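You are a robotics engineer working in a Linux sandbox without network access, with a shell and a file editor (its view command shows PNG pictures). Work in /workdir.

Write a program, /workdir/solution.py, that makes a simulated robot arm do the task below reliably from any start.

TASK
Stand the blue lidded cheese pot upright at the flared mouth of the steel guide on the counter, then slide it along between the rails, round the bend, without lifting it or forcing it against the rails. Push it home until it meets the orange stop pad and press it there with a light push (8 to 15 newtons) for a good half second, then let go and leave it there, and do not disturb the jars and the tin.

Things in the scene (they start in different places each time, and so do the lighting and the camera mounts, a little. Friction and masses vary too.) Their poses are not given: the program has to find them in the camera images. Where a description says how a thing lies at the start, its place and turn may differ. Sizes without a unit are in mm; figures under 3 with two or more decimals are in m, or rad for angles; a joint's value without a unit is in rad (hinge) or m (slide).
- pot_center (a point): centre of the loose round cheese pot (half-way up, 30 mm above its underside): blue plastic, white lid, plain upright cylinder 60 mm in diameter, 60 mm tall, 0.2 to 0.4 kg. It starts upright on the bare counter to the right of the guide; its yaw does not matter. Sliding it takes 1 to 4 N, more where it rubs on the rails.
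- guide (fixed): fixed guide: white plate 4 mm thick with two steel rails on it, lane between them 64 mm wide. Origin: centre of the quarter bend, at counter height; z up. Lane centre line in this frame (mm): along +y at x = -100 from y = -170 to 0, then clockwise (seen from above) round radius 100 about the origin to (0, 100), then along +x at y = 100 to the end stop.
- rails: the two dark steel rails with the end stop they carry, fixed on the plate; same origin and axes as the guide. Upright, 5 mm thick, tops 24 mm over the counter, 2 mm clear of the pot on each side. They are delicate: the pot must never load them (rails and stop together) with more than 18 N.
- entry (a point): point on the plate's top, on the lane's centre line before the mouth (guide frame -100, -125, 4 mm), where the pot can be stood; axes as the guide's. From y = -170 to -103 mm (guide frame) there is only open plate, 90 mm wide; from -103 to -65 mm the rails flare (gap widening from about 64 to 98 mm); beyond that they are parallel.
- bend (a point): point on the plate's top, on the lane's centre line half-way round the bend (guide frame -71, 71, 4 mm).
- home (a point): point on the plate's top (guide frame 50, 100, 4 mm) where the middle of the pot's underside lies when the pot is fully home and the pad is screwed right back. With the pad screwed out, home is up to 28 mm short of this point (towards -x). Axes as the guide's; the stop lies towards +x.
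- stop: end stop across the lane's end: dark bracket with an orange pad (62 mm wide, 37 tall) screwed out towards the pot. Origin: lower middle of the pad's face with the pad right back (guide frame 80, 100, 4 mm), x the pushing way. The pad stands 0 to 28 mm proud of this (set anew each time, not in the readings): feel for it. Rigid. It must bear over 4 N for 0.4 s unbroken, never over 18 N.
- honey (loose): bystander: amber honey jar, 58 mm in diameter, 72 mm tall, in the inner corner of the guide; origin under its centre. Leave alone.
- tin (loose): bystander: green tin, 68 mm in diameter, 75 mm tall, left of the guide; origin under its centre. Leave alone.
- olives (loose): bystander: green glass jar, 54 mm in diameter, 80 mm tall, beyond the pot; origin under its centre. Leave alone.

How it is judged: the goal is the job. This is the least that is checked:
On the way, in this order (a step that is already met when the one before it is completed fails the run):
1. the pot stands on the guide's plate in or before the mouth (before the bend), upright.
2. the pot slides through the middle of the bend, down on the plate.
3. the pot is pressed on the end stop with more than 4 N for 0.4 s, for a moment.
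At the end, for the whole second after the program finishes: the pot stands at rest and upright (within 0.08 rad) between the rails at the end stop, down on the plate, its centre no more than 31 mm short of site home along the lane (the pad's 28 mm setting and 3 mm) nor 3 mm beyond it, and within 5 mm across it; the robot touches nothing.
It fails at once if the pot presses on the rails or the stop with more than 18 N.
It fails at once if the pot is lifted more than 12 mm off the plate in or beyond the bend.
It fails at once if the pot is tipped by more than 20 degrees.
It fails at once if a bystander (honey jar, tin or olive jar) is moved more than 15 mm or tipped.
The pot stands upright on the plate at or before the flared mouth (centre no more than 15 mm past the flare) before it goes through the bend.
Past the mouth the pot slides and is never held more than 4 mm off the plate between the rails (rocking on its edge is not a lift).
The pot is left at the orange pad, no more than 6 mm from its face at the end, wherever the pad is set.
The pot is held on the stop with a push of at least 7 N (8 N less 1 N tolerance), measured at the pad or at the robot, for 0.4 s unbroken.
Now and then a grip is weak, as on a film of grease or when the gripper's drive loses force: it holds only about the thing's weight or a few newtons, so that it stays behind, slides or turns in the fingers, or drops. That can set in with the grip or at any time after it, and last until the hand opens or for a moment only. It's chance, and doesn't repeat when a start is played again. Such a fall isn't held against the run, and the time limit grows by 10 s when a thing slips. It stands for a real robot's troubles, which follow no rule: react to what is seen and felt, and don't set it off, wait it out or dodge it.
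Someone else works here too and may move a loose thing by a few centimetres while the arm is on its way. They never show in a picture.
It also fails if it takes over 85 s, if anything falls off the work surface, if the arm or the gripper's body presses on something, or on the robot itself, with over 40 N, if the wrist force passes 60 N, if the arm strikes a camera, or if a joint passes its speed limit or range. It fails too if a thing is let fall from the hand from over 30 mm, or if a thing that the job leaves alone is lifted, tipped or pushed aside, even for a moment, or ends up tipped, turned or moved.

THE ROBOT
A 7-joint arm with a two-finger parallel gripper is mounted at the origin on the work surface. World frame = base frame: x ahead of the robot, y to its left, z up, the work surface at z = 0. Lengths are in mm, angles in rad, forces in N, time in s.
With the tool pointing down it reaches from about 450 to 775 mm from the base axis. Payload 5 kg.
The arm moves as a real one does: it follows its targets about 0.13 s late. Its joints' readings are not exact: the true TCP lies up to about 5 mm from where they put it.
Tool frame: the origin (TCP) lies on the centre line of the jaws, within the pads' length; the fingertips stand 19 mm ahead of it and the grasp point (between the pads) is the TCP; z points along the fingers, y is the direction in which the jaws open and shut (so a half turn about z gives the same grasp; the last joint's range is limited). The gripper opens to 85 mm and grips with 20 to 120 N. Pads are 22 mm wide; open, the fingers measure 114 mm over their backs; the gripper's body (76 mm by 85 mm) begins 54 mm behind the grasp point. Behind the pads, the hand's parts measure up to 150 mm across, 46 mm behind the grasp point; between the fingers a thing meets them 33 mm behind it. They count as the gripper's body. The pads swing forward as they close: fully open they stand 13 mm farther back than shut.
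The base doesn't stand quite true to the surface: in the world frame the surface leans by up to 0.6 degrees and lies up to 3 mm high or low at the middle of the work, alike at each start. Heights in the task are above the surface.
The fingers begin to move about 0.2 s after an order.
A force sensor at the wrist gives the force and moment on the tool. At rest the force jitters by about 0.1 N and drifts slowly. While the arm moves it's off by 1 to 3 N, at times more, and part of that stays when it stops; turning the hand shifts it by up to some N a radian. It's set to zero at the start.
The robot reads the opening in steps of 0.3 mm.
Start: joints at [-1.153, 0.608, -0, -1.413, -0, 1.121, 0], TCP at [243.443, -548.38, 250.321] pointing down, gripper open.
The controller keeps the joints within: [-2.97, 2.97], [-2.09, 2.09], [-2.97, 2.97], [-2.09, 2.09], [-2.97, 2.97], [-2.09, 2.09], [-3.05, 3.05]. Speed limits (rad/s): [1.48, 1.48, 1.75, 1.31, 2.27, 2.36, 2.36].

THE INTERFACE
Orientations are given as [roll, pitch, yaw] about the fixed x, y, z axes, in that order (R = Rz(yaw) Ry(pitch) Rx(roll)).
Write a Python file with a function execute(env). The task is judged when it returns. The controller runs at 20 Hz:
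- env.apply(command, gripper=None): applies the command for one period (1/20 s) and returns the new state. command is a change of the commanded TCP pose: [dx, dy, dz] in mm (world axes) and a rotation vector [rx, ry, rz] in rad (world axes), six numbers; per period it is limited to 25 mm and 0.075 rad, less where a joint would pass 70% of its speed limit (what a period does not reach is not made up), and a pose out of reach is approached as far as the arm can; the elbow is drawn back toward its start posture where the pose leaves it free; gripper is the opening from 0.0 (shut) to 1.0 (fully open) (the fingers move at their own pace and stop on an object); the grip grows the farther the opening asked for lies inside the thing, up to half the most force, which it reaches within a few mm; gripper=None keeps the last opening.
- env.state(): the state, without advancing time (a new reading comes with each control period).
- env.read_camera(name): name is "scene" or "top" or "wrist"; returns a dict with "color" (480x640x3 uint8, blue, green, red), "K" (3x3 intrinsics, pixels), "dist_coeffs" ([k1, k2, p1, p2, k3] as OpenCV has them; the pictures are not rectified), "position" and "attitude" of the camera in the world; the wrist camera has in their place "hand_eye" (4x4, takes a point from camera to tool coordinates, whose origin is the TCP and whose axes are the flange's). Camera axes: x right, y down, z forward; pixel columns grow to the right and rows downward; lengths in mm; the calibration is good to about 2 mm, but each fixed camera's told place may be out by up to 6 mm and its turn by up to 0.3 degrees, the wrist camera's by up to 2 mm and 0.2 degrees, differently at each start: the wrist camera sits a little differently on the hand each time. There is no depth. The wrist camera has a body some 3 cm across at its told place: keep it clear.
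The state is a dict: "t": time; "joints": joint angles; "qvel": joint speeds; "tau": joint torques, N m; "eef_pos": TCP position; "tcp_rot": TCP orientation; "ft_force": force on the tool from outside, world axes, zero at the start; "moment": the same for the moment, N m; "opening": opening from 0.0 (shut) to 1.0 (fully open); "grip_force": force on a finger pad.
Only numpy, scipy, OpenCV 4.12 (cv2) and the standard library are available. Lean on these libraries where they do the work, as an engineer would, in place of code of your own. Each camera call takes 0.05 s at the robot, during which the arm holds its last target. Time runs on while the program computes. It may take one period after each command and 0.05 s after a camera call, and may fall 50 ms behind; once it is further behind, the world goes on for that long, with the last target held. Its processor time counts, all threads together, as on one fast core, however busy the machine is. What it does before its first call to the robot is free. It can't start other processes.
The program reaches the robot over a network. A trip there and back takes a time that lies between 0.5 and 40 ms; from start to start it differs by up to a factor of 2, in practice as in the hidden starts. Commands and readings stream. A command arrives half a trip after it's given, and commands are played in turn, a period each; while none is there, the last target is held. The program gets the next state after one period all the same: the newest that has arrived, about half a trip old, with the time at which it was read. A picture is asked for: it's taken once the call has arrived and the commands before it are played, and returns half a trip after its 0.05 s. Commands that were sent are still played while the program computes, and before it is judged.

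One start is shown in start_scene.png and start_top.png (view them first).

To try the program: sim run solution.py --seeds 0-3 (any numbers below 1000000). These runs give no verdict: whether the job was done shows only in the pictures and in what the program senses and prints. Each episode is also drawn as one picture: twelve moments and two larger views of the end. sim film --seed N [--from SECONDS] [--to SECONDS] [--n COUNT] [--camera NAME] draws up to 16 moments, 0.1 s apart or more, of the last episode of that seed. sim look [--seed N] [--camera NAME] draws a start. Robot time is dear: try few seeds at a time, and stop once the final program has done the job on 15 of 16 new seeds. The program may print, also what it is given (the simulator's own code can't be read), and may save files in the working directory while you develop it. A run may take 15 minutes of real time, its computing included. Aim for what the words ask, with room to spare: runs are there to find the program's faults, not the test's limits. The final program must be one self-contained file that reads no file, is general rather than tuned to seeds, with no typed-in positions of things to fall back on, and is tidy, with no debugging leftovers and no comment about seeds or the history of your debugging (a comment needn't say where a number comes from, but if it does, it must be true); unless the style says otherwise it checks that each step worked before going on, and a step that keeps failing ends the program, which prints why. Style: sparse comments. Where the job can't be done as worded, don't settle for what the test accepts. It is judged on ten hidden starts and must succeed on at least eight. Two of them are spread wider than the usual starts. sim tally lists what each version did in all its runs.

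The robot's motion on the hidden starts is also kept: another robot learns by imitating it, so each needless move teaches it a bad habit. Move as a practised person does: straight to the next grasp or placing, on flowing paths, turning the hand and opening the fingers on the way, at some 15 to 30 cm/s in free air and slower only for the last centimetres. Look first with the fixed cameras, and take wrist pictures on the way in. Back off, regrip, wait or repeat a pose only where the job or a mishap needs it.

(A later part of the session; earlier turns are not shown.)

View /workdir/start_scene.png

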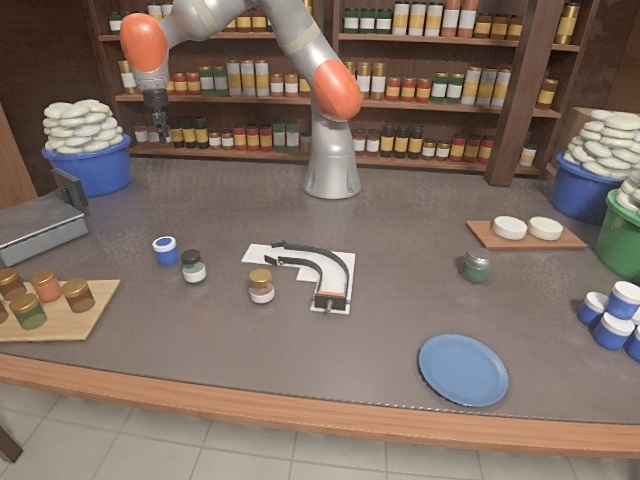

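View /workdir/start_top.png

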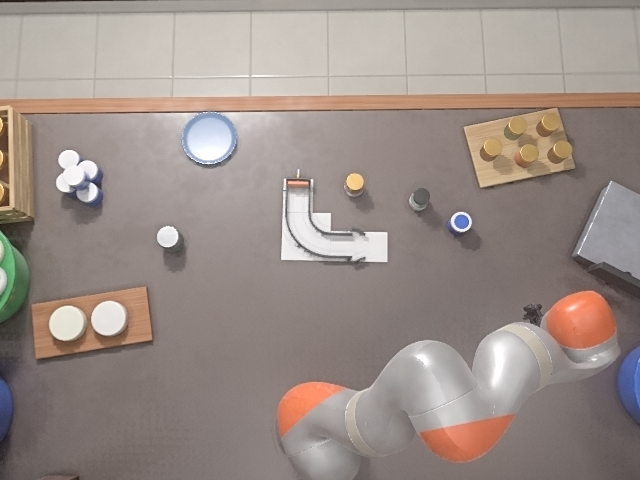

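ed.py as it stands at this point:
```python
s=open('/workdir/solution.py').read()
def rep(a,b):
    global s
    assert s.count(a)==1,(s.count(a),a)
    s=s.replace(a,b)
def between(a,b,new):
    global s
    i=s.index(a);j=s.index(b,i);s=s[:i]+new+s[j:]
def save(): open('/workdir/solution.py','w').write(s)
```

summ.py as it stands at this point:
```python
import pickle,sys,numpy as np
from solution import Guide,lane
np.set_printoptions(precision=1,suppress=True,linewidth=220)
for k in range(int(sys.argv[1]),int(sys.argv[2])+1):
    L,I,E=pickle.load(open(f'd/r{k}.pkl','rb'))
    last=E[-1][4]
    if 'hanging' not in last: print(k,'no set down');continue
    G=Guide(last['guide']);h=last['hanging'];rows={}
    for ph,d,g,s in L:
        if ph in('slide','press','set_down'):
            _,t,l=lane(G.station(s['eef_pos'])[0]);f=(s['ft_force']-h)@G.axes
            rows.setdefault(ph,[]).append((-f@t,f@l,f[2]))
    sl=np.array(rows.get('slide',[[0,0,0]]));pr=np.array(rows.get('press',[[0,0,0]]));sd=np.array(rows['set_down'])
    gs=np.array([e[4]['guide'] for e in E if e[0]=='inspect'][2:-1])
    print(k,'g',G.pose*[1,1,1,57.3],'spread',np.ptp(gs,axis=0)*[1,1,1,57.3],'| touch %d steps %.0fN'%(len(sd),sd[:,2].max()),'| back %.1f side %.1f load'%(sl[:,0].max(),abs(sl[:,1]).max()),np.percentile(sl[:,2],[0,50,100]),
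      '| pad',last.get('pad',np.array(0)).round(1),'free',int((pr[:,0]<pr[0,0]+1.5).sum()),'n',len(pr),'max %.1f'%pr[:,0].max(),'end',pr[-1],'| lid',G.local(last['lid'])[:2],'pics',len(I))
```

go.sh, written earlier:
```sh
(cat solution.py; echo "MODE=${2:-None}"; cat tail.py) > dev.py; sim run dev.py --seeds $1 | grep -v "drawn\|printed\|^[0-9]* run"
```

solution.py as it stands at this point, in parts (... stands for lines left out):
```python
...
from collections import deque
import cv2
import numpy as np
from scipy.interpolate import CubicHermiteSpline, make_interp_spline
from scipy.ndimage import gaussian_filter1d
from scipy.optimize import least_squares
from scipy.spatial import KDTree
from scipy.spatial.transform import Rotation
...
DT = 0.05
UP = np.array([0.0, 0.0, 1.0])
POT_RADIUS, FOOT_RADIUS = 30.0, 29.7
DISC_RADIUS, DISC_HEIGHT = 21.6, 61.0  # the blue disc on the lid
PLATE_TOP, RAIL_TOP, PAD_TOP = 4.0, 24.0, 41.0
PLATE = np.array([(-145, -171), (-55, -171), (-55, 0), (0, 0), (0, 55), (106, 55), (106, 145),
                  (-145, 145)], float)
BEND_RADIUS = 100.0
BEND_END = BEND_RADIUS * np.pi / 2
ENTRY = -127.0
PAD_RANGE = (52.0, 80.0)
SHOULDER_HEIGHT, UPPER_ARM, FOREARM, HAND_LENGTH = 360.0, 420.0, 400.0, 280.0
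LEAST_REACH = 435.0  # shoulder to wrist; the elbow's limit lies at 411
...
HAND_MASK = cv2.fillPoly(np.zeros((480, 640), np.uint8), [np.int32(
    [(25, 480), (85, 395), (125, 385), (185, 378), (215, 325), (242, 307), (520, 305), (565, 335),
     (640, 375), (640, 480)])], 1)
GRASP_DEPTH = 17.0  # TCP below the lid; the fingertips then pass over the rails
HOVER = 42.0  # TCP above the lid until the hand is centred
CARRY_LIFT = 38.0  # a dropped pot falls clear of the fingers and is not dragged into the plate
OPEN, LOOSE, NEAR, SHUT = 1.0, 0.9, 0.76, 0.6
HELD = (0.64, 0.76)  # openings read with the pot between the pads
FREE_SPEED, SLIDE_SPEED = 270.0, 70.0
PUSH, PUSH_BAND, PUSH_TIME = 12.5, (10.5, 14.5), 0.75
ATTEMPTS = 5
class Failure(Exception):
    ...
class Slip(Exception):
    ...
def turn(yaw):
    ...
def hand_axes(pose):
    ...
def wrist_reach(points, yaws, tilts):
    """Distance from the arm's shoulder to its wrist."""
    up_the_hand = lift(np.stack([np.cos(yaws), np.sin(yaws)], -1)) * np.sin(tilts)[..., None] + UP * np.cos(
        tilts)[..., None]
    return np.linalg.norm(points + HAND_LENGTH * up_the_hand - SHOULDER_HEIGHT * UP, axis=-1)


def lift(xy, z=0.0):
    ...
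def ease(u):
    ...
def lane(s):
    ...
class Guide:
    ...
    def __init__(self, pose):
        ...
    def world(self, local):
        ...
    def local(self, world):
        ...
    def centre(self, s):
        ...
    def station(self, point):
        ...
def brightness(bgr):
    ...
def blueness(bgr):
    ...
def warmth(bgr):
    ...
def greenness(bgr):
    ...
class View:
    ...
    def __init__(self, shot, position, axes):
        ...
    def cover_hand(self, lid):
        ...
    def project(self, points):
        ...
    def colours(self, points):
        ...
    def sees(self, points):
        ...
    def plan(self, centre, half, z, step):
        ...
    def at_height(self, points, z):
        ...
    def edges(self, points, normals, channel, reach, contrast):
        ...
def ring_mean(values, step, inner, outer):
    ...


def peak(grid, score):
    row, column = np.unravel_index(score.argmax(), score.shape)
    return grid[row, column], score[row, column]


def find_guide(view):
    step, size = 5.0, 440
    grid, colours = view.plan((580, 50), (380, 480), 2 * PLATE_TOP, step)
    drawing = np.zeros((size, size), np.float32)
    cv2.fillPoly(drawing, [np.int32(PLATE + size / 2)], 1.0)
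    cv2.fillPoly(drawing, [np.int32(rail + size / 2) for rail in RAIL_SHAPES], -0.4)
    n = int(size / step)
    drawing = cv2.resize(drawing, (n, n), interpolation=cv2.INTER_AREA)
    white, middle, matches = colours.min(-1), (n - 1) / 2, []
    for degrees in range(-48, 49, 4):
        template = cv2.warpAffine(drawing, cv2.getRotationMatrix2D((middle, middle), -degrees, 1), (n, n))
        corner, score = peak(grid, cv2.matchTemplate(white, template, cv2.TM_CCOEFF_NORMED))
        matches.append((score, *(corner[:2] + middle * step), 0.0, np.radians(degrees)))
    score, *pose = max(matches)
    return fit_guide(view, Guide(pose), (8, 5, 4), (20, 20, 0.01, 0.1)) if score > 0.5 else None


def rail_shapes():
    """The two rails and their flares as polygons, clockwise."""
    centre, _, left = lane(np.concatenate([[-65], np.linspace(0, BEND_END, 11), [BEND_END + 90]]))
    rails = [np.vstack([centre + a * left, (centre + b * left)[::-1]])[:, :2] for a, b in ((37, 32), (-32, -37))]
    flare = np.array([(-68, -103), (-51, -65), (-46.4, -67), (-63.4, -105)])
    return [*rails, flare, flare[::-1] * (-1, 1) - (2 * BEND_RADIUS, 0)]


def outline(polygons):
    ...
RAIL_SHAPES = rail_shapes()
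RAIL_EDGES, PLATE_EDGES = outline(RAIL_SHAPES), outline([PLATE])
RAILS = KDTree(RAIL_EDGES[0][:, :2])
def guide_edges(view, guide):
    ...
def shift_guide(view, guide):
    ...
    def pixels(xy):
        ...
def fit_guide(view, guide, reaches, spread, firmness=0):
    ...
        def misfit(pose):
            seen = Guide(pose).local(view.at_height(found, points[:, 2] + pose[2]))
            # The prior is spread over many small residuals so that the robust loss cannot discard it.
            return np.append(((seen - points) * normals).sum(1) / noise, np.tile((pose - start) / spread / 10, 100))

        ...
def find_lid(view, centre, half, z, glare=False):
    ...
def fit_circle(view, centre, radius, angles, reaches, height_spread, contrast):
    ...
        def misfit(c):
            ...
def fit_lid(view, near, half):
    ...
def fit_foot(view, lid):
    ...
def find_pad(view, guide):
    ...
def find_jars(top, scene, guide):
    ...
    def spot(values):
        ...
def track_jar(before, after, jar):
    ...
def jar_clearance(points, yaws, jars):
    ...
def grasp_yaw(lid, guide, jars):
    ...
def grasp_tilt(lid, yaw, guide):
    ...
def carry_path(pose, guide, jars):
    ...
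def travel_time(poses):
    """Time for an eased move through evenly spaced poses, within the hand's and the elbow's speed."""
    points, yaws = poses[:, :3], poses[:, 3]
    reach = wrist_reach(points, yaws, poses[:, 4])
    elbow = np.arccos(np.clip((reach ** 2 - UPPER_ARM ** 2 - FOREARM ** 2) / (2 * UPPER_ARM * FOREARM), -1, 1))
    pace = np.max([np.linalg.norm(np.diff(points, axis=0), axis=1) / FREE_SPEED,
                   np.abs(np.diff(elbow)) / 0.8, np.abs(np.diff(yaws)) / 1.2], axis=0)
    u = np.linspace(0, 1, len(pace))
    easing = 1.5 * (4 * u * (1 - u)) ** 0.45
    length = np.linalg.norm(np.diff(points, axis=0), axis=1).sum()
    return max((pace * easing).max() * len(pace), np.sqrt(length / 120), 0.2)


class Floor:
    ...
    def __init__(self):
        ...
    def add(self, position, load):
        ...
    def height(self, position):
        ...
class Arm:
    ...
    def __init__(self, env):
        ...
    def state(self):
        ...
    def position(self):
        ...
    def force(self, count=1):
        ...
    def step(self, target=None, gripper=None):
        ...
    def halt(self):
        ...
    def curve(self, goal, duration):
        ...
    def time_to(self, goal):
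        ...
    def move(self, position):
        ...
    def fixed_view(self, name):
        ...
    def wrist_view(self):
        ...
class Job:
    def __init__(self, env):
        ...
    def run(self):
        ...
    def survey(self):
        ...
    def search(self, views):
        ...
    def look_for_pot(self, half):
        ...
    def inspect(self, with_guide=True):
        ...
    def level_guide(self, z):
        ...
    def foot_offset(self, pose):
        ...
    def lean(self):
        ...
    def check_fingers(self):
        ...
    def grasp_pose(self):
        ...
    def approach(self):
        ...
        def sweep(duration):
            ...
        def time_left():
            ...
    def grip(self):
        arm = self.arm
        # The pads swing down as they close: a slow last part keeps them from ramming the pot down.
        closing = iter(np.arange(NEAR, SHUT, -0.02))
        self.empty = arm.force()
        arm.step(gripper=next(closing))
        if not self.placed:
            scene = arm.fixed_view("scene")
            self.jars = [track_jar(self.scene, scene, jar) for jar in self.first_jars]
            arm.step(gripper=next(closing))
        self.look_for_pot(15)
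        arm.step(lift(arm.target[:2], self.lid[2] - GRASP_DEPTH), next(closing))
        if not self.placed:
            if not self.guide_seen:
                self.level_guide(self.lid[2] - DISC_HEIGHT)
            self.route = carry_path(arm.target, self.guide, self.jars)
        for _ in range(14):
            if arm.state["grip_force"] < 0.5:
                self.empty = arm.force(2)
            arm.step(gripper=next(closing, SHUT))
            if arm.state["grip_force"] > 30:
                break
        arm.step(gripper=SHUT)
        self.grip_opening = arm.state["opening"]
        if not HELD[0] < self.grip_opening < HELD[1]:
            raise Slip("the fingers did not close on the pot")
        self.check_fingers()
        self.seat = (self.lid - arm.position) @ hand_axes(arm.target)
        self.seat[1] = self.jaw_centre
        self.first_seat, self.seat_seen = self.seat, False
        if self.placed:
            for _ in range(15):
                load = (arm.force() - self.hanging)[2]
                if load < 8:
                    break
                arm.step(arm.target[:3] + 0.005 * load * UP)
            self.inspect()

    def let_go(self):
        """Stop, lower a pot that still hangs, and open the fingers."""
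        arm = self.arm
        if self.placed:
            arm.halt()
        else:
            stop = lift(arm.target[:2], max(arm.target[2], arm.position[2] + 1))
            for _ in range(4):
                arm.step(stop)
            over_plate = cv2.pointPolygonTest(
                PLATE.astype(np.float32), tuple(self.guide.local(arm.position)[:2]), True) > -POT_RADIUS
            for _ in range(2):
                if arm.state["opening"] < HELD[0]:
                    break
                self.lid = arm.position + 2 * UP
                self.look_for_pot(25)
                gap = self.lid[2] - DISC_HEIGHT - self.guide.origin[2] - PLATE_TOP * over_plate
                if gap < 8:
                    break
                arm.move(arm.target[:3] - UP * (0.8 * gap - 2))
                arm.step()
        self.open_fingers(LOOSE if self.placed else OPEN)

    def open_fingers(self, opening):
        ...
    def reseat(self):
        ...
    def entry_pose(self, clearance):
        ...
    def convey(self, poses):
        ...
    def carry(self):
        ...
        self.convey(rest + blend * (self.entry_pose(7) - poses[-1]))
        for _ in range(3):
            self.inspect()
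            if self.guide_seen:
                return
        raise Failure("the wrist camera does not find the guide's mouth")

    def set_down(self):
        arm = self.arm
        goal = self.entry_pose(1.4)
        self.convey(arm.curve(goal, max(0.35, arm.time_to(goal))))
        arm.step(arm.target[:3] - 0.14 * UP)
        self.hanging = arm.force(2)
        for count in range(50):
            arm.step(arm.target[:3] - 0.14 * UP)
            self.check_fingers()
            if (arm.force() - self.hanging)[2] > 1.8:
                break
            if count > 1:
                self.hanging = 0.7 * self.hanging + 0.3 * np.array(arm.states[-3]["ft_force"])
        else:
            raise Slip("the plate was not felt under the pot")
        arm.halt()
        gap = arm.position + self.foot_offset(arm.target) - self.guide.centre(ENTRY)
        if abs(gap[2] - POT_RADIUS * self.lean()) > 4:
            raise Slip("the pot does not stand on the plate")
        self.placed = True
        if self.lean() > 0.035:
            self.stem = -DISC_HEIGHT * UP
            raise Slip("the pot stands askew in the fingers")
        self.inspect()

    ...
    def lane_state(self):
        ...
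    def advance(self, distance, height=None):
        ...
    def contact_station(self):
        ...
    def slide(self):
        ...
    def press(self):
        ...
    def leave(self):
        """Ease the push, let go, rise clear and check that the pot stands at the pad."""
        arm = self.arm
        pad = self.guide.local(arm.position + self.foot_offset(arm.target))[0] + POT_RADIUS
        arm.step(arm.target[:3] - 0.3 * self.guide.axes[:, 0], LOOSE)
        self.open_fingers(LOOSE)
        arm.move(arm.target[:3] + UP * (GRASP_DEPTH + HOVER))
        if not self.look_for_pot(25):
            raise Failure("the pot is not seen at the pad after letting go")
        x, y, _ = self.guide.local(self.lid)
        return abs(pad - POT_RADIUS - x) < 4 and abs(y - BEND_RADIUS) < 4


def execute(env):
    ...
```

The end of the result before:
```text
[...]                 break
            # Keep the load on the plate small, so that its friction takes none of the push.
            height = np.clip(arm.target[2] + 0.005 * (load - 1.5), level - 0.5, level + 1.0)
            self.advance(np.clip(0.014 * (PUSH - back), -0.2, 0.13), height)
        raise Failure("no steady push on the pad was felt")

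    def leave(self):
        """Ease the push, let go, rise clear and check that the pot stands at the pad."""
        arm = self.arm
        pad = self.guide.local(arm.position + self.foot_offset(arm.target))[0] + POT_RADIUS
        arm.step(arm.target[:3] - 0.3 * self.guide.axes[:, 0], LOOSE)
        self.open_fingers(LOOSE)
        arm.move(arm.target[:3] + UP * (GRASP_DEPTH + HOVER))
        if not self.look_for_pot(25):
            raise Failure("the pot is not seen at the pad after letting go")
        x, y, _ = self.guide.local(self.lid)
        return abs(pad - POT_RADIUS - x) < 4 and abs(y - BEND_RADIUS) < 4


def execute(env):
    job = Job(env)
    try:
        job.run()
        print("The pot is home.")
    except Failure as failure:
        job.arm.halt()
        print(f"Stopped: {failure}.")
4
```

```bash
cd /workdir; python3 - <<'E'
from ed import *
rep('''                self.look_for_pot(25)
                gap =''','''                if not self.look_for_pot(25) and (self.empty - arm.force(2))[2] < 1.2:
                    break
                gap =''')
rep('''        self.look_for_pot(15)
''','''        self.look_for_pot(15)
        if not self.placed and np.linalg.norm(arm.target[:3] - arm.position) > 1:
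            arm.target[:3] = arm.position  # a joint's speed limit has cut some command short
''')
between('    def set_down','''        else:
            raise Slip("the plate was not''','''    def set_down(self):
        """Lower the pot, the last millimetres at a creep, until the plate takes its weight."""
        arm = self.arm
        goal = self.entry_pose(1.4)
        creep = goal - np.outer(np.arange(1, 50), (0, 0, 0.14, 0, 0))
        self.hanging = self.empty - np.median(self.weights) * UP
        for count, pose in enumerate([*arm.curve(goal, max(0.35, arm.time_to(goal))), *creep]):
            arm.step(pose)
            self.check_fingers()
            if count > 3 and (arm.force() - self.hanging)[2] > 2:
                break
            self.hanging = 0.6 * self.hanging + 0.4 * np.array(arm.states[-3]["ft_force"])
''')
rep('''    up_the_hand = lift(np.stack([np.cos(yaws), np.sin(yaws)], -1)) * np.sin(tilts)[..., None] + UP * np.cos(
        tilts)[..., None]
''','''    outward, tilts = lift(np.stack([np.cos(yaws), np.sin(yaws)], -1)), np.asarray(tilts)[..., None]
    up_the_hand = outward * np.sin(tilts) + UP * np.cos(tilts)
''')
rep('''    rails = [np.vstack([centre + a * left, (centre + b * left)[::-1]])[:, :2] for a, b in ((37, 32), (-32, -37))]
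''','''    rails = [np.vstack([centre + a * left, (centre + b * left)[::-1]])[:, :2]
             for a, b in ((37, 32), (-32, -37))]
''')
rep('''            return np.append(((seen - points) * normals).sum(1) / noise, np.tile((pose - start) / spread / 10, 100))
''','''            prior = np.tile((pose - start) / spread / 10, 100)
            return np.append(((seen - points) * normals).sum(1) / noise, prior)
''')
rep('''    elbow = np.arccos(np.clip((reach ** 2 - UPPER_ARM ** 2 - FOREARM ** 2) / (2 * UPPER_ARM * FOREARM), -1, 1))
''','''    cosine = (reach ** 2 - UPPER_ARM ** 2 - FOREARM ** 2) / (2 * UPPER_ARM * FOREARM)
    elbow = np.arccos(np.clip(cosine, -1, 1))
''')
rep('''def find_guide(view):
''','''def find_guide(view):
    """The guide in a fixed camera's picture: a template search, then a fit to its edges."""
''')
save()
E
awk 'length>110' solution.py; sed -n 345,665p solution.py; sh go.sh 200-207; python3 summ.py 23 30
```

```text
    points = guide.world(lift(np.stack([np.full_like(across, np.mean(PAD_RANGE)), 100 + across], -1), PAD_TOP))
        found = found[good & view.sees(points)]
        if len(found) < 0.45 * len(angles):
            return None

        def misfit(c):
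            distance = np.linalg.norm(view.at_height(found, c[2]) - c, axis=1)
            return np.append((distance - radius) / 0.25, (c[2] - height) / height_spread)

        fit = least_squares(misfit, centre, loss="soft_l1", ftol=1e-2)
        centre = fit.x
    return centre if (np.abs(fit.fun) < 2.5).sum() > 0.45 * len(angles) else None


def fit_lid(view, near, half):
    """The lid's centre in a wrist picture, sought within half of the point near."""
    guesses = [find_lid(view, near, (half + 30, half + 30), near[2], glare) for glare in (False, True)]
    for guess in (*guesses, near):
        if guess is not None:
            lid = fit_circle(view, guess, DISC_RADIUS, np.arange(0, 2 * np.pi, 0.1), (5, 2), 20, 0.025)
            if lid is not None:
                return lid
    return None


def fit_foot(view, lid):
    """The centre of the held pot's underside, from the part of its rim that faces the camera."""
    toward = view.position - lid
    angles = np.arctan2(toward[1], toward[0]) + np.linspace(-0.9, 0.9, 40)
    return fit_circle(view, lid - DISC_HEIGHT * UP, FOOT_RADIUS, angles, (9, 2), 0.01, 0.02)


def find_pad(view, guide):
    """The x of the pad's face in the guide frame, from the near edge of its top."""
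    across = np.linspace(-22, 22, 23)
    points = guide.world(lift(np.stack([np.full_like(across, np.mean(PAD_RANGE)), 100 + across], -1), PAD_TOP))
    back = np.tile(-guide.axes[:, 0], (len(points), 1))
    found, good = view.edges(points, back, warmth, 18, 0.06)
    found = found[good & view.sees(found)]
    if len(found) < 12:
        return None
    return min(np.median(guide.local(found)[:, 0]), PAD_RANGE[1] + 1)


def find_jars(top, scene, guide):
    """Lid centres of the honey jar (gold lid) and the olive jar (green on the brown counter)."""
    def spot(values):
        return np.maximum(ring_mean(values, step, 0, 24) - ring_mean(values, step, 34, 46), 0)

    step, area = 3.0, ((640, -300), (220, 280))
    grid, colours = top.plan(guide.world(lift((60, -45))), (120, 120), 72, step)
    honey, gold = peak(grid, spot(warmth(colours)))
    grid, colours = top.plan(*area, 76, step)
    from_front = cv2.dilate(spot(greenness(scene.plan(*area, 62, step)[1])), np.ones((7, 7)))
    apart = np.linalg.norm((grid - honey)[..., :2], axis=-1) > 50
    olives, green = peak(grid, np.sqrt(spot(greenness(colours)) * from_front) * apart)
    return [honey] * int(gold > 0.06) + [lift(olives[:2], 80)] * int(green > 0.02)


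def track_jar(before, after, jar):
    """Where a jar stands now, by matching its look in two pictures from one fixed camera."""
    step, size, reach = 2.0, 30, 60
    _, patch = before.plan(jar, (size, size), jar[2] - 10, step)
    grid, area = after.plan(jar, (size + reach, size + reach), jar[2] - 10, step)
    corner, score = peak(grid, cv2.matchTemplate(area, patch, cv2.TM_CCOEFF_NORMED))
    return lift(corner[:2] + size, jar[2]) if score > 0.75 else jar


# ---------------------------------------------------------------- planning

def jar_clearance(points, yaws, jars):
    """Least gap between the jars and the open fingers (or the pot between them) at each pose."""
    jaw = np.stack([-np.sin(yaws), np.cos(yaws)], -1)
    gap = np.full(np.broadcast_shapes(points.shape[:-1], np.shape(yaws)), np.inf)
    for jar in jars:
        to_jar = jar[:2] - points[..., :2]
        along = np.clip((to_jar * jaw).sum(-1, keepdims=True), -50, 50)
        fingers = np.linalg.norm(to_jar - along * jaw, axis=-1) - 16
        gap = np.minimum(gap, np.minimum(fingers, np.linalg.norm(to_jar, axis=-1) - POT_RADIUS) - 29)
    return gap


def grasp_yaw(lid, guide, jars):
    """The yaw nearest to the guide's that keeps the fingers well clear of the jars."""
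    offsets = np.radians(np.arange(-90, 91, 5))
    gap = np.minimum(jar_clearance(lid, guide.yaw + offsets, jars), 30)
    return guide.yaw + offsets[np.argmax(gap - 3 * np.abs(offsets))]


def grasp_tilt(lid, yaw, guide):
    """The least tilt that keeps the elbow off its limit, at the pot and all along the lane."""
    tilts = np.radians(np.arange(0, 15.1, 0.5))
    points = np.vstack([lid - GRASP_DEPTH * UP, guide.centre(np.arange(-170, 100, 10)) + 44 * UP])
    yaws = np.append(yaw, np.full(len(points) - 1, guide.yaw))
    fits = wrist_reach(points, yaws, tilts[:, None]).min(1) > LEAST_REACH
    return tilts[fits.argmax() if fits.any() else -1]


def carry_path(pose, guide, jars):
    """Poses on a short level curve from this one into the mouth, round the jars and the rails."""
    start, end, ahead = pose[:2], guide.centre(ENTRY)[:2], guide.axes[:2, 1]
    span = np.linalg.norm(end - start)
    heading, first, last = (a.reshape(-1, 1) for a in np.meshgrid(
        np.arange(0, 2 * np.pi, np.pi / 12), span * np.array([0.25, 0.5, 0.8]),
        np.minimum(span * np.array([0.3, 0.5]), 130)))
    leave = first * np.hstack([np.cos(heading), np.sin(heading)])
    u = np.linspace(0, 1, 60)
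    paths = CubicHermiteSpline([0, 1], [start + 0 * leave, end + 0 * leave],
                               [3 * leave, 3 * last * ahead])(u).swapaxes(0, 1)
    yaws = np.interp(u, [0.2, 0.8], [pose[3], guide.yaw])
    reach = wrist_reach(lift(paths, pose[2]), yaws, pose[4])
    jar_gap = jar_clearance(paths, yaws, jars)
    rail_gap = RAILS.query(guide.local(lift(paths[:, :45:3]))[..., :2])[0] - POT_RADIUS
    cost = (np.linalg.norm(np.diff(paths, axis=1), axis=-1).sum(1)
            + 5 * np.linalg.norm(np.diff(paths, 2, axis=1), axis=-1).sum(1)
            + 30 * np.maximum(35 - jar_gap, 0).mean(1) + 30 * np.maximum(25 - rail_gap, 0).mean(1)
            + 30 * np.maximum(LEAST_REACH - reach, 0).mean(1))
    best = cost.argmin()
    if jar_gap[best].min() < min(3, jar_gap[best, 0] - 3):
        raise Failure("no way to the guide clears the jars")
    return np.column_stack([lift(paths[best], pose[2]), yaws, np.full(len(u), pose[4])])


def travel_time(poses):
    """Time for an eased move through evenly spaced poses, within the hand's and the elbow's speed."""
    points, yaws = poses[:, :3], poses[:, 3]
    reach = wrist_reach(points, yaws, poses[:, 4])
    cosine = (reach ** 2 - UPPER_ARM ** 2 - FOREARM ** 2) / (2 * UPPER_ARM * FOREARM)
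    elbow = np.arccos(np.clip(cosine, -1, 1))
    pace = np.max([np.linalg.norm(np.diff(points, axis=0), axis=1) / FREE_SPEED,
                   np.abs(np.diff(elbow)) / 0.8, np.abs(np.diff(yaws)) / 1.2], axis=0)
    u = np.linspace(0, 1, len(pace))
    easing = 1.5 * (4 * u * (1 - u)) ** 0.45
    length = np.linalg.norm(np.diff(points, axis=0), axis=1).sum()
    return max((pace * easing).max() * len(pace), np.sqrt(length / 120), 0.2)


class Floor:
    """Height at which the hand carries the pot on the plate, from a plane through recent contacts."""

    def __init__(self):
        self.contacts = deque(maxlen=30)

    def add(self, position, load):
        self.contacts.append(position + UP * (0.006 * (load - 3) - 0.02))

    def height(self, position):
        points = np.array(self.contacts)
        weights = 0.85 ** np.arange(len(points))[::-1]
        rows = lift(points[:, :2] - position[:2], 1.0) * weights[:, None]
        rows = np.vstack([rows, 6 * np.eye(3)[:2]])
        return np.linalg.lstsq(rows, np.append(points[:, 2] * weights, [0, 0]), rcond=None)[0][2]


# ---------------------------------------------------------------- robot

class Arm:
    """The robot, with its commanded pose (x, y, z, yaw, tilt) kept in target."""

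    def __init__(self, env):
        self.env = env
        self.states = deque([env.state()], maxlen=8)
        self.target = np.array([*self.position, self.state["tcp_rot"][2], self.state["tcp_rot"][1]])
        self.velocity = np.zeros(5)

    @property
    def state(self):
        return self.states[-1]

    @property
    def position(self):
        return np.array(self.state["eef_pos"])

    def force(self, count=1):
        return np.mean([state["ft_force"] for state in list(self.states)[-count:]], axis=0)

    def step(self, target=None, gripper=None):
        """Command a pose, or only a position, for one period."""
        pose = self.target.copy()
        if target is not None:
            pose[:len(target)] = target
        change = pose - self.target
        rotation = Rotation.from_matrix(hand_axes(pose) @ hand_axes(self.target).T).as_rotvec()
        self.states.append(self.env.apply([*change[:3], *rotation], gripper))
        self.target, self.velocity = pose, change / DT

    def halt(self):
        """Take the target back to where the hand is."""
        self.step(self.position)
        self.velocity = np.zeros(5)

    def curve(self, goal, duration):
        """Poses, one per period, that lead from the present motion to rest at goal."""
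        n = int(np.ceil(duration / DT))
        spline = CubicHermiteSpline([0, n * DT], [self.target, goal], [self.velocity, np.zeros(5)])
        return spline(DT * np.arange(1, n + 1))

    def time_to(self, goal):
        return travel_time(np.linspace(self.target, goal, 20))

    def move(self, position):
        goal = np.append(position, self.target[3:])
        for pose in self.curve(goal, self.time_to(goal)):
            self.step(pose)

    def fixed_view(self, name):
        shot = self.env.read_camera(name)
        return View(shot, shot["position"], Rotation.from_euler("xyz", shot["attitude"]).as_matrix())

    def wrist_view(self):
        """A wrist picture, and the TCP's position when it was taken."""
        shot = self.env.read_camera("wrist")
        self.states.append(self.env.state())
        recent = list({state["t"]: state for state in self.states}.values())[-3:]
        times = [state["t"] - self.state["t"] for state in recent]
        attitudes = Rotation.from_euler("xyz", [state["tcp_rot"] for state in recent])
        poses = np.hstack([[state["eef_pos"] for state in recent],
                           (attitudes * attitudes[-1].inv()).as_rotvec()])
        # The picture is one period older than the state that follows it.
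        pose = np.polyval(np.polyfit(times, poses, len(recent) - 1), -DT)
        axes = (Rotation.from_rotvec(pose[3:]) * attitudes[-1]).as_matrix()
        mount = shot["hand_eye"]
        return View(shot, pose[:3] + axes @ mount[:3, 3], axes @ mount[:3, :3]), pose[:3], axes


class Job:
    def __init__(self, env):
        self.arm = Arm(env)
        self.placed = False  # the pot has been stood at the mouth and is not to be lifted again
        self.guide_seen = False  # by the wrist camera
        self.pad = None  # x of its face in the guide frame
        self.empty = self.hanging = None  # the force read without the pot, and with it aloft
        self.seat = self.first_seat = None  # the held lid in the tool frame, now and when gripped
        self.stem = -DISC_HEIGHT * UP  # from lid to underside, in level axes that turn with the hand
        self.seat_seen = False  # since this grip
        self.jaw_centre = 0.0  # tool y at which the wrist camera sees a gripped pot

    def run(self):
        self.survey()
        self.approach()
        for _ in range(ATTEMPTS):
            try:
                self.grip()
                if not self.placed:
                    self.carry()
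                    self.set_down()
                self.slide()
                self.press()
            except Slip as slip:
                print(f"Gripping again: {slip}.")
                self.let_go()
                self.reseat()
                continue
            if self.leave():
                return
            self.approach()
        raise Failure(f"the pot was not brought home in {ATTEMPTS} grips")

    # ------------------------------------------------------------ looking

    def survey(self):
        for _ in range(3):
            top, self.scene = self.arm.fixed_view("top"), self.arm.fixed_view("scene")
            self.guide = find_guide(top)
            self.lid = self.search((top, self.scene))
            if self.guide is not None and self.lid is not None:
                self.jars = self.first_jars = find_jars(top, self.scene, self.guide)
                return
        raise Failure("the fixed cameras do not show the guide and the pot")

    def search(self, views):
        for view in views:
            lid = find_lid(view, (560, -200), (280, 460), DISC_HEIGHT)
            if lid is not None:
                return lid
        return None

    def look_for_pot(self, half):
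        lid = fit_lid(self.arm.wrist_view()[0], self.lid, half)
        if lid is not None:
            self.lid = lid
        return lid is not None

    def inspect(self, with_guide=True):
        """One wrist picture: how the pot sits in the hand, and where guide and pad lie."""
        view, position, axes = self.arm.wrist_view()
        lid = fit_lid(view, position + axes @ self.seat, 15)
        if lid is None:
            raise Slip("the pot is not in the hand")
        self.lid, self.seat = lid, (lid - position) @ axes
        moved = self.seat - self.first_seat
        if not self.seat_seen:
            moved[1] = 0  # closing centres the pot between the jaws
        if np.linalg.norm(moved) > (1.2 if self.seat_seen else 2.5):
            raise Slip("the pot has moved in the fingers")
        if not self.seat_seen:
            self.first_seat, self.jaw_centre, self.seat_seen = self.seat, self.seat[1], True
        if not self.placed:  # later a rail or the pad hides the foot
            foot = fit_foot(view, lid)
            if foot is not None:
                self.stem = (foot - lid) @ turn(self.arm.target[3])
        s = self.guide.station(lid)[0]
        if not with_guide or self.pad is not None and s > self.contact_station() - 10:
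            return
        view.cover_hand(lid)
        if self.placed:
            self.level_guide(lid[2] - DISC_HEIGHT - PLATE_TOP)
            self.guide = fit_guide(view, self.guide, (2.5, 1.5), (0.7, 0.7, 0.15, 0.002)) or self.guide
        else:
            rough = shift_guide(view, self.guide)
            guide = rough and fit_guide(view, rough, (3, 1.5), (2, 2, 1, 0.004), firmness=4)
            if guide:
                self.guide, self.guide_seen = guide, True
        if s > BEND_END - 20:
            self.pad = find_pad(view, self.guide) or self.pad

    def level_guide(self, z):
        self.guide = Guide([*self.guide.origin[:2], z, self.guide.yaw])

    def foot_offset(self, pose):
        """From the TCP to the middle of the pot's underside, in world axes."""
        return hand_axes(pose) @ self.seat + turn(pose[3]) @ self.stem
seed 200: ran (15.87 s)
  peaks (forces smoothed over 0.04 s; joint_speed as a share of its limit): {'wrist_N': 12.74, 'joint_speed': 0.29}
    log 25
    The pot is home.
seed 201: ran (12.1 s)
  peaks (forces smoothed over 0.04 s; joint_speed as a share of its limit): {'wrist_N': 12.14, 'joint_speed': 0.52}
    log 26
    Gripping again: the fingers have lost their hold.
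    Gripping again: the fingers have lost their hold.
    Stopped: the wrist camera does not find the guide's mouth.
seed 202: ran (17.16 s)
  peaks (forces smoothed over 0.04 s; joint_speed as a share of its limit): {'wrist_N': 13.17, 'joint_speed': 0.49}
    log 23
    The pot is home.
seed 203: ran (17.03 s)
  peaks (forces smoothed over 0.04 s; joint_speed as a share of its limit): {'wrist_N': 11.91, 'joint_speed': 0.41}; upsets: ['pot was moved 23 mm at 1.5 s']
    log 24
    The pot is home.
seed 204: ran (18.07 s)
  peaks (forces smoothed over 0.04 s; joint_speed as a share of its limit): {'wrist_N': 12.77, 'joint_speed': 0.5}
    log 27
    The pot is home.
seed 205: ran (17.38 s)
  peaks (forces smoothed over 0.04 s; joint_speed as a share of its limit): {'wrist_N': 11.71, 'joint_speed': 0.6}; upsets: ['pot was moved 21 mm at 1.6 s']
    log 28
    The pot is home.
seed 206: ran (16.9 s)
  peaks (forces smoothed over 0.04 s; joint_speed as a share of its limit): {'wrist_N': 12.22, 'joint_speed': 0.49}; upsets: ['pot was moved 22 mm at 1.8 s']
    log 29
    The pot is home.
seed 207: ran (17.46 s)
  peaks (forces smoothed over 0.04 s; joint_speed as a share of its limit): {'wrist_N': 16.76, 'joint_speed': 0.43}; upsets: ['pot was moved 16 mm at 1.5 s']
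    log 30
    The pot is home.
23 g [535.4   9.2   2.6   5.7] spread [0.6 1.  1.1 0.4] | touch 20 steps 17N | back 4.3 side 1.9 load [ 1.7  6.2 10.1] | pad 72.3 free 18 n 47 max 12.0 end [12.   0.4  3.1] | lid [ 41.2 100.1] pics 16
24 g [598.5  53.    3.4  -7.4] spread [1.  1.3 2.5 0.4] | touch 16 steps 13N | back 3.3 side 1.6 load [2.4 4.4 7.1] | pad 72.2 free 15 n 39 max 11.7 end [11.7  0.2  3.2] | lid [ 40.9 100. ] pics 17
25 g [584.9 -43.    4.1  -8.7] spread [1.6 1.6 2.3 0.2] | touch 16 steps 15N | back 3.9 side 1.7 load [2.2 5.  8.2] | pad 64.3 free 15 n 40 max 11.8 end [11.8  0.4  3. ] | lid [ 33.3 100. ] pics 16
26 no set down
27 g [572.8 131.4   3.9  -7.5] spread [0.4 1.5 1.8 0.3] | touch 23 steps 16N | back 2.9 side 1.5 load [3.3 5.  8.3] | pad 80.7 free 17 n 41 max 11.7 end [11.7  0.8  3.2] | lid [49.6 99.9] pics 16
28 g [ 581.4 -107.4    5.3   -8.7] spread [1.9 1.3 1.5 0.5] | touch 27 steps 15N | back 2.7 side 1.6 load [2.2 4.9 8.5] | pad 66.1 free 12 n 37 max 11.7 end [11.7 -0.5  3.6] | lid [33.9 99.8] pics 16
29 g [603.4  70.4   4.   -4.6] spread [1.1 1.5 2.  0.2] | touch 16 steps 16N | back 3.0 side 1.8 load [2.6 5.  7.8] | pad 54.6 free 16 n 41 max 11.6 end [11.6  0.4  3.3] | lid [23.4 99.9] pics 16
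30 g [522.2  25.5   2.6   2.3] spread [1.6 0.6 1.2 0.4] | touch 29 steps 18N | back 3.5 side 1.8 load [0.8 4.7 8.5] | pad 55.3 free 15 n 42 max 11.9 end [11.9  0.5  2.7] | lid [ 23.9 100. ] pics 16
```

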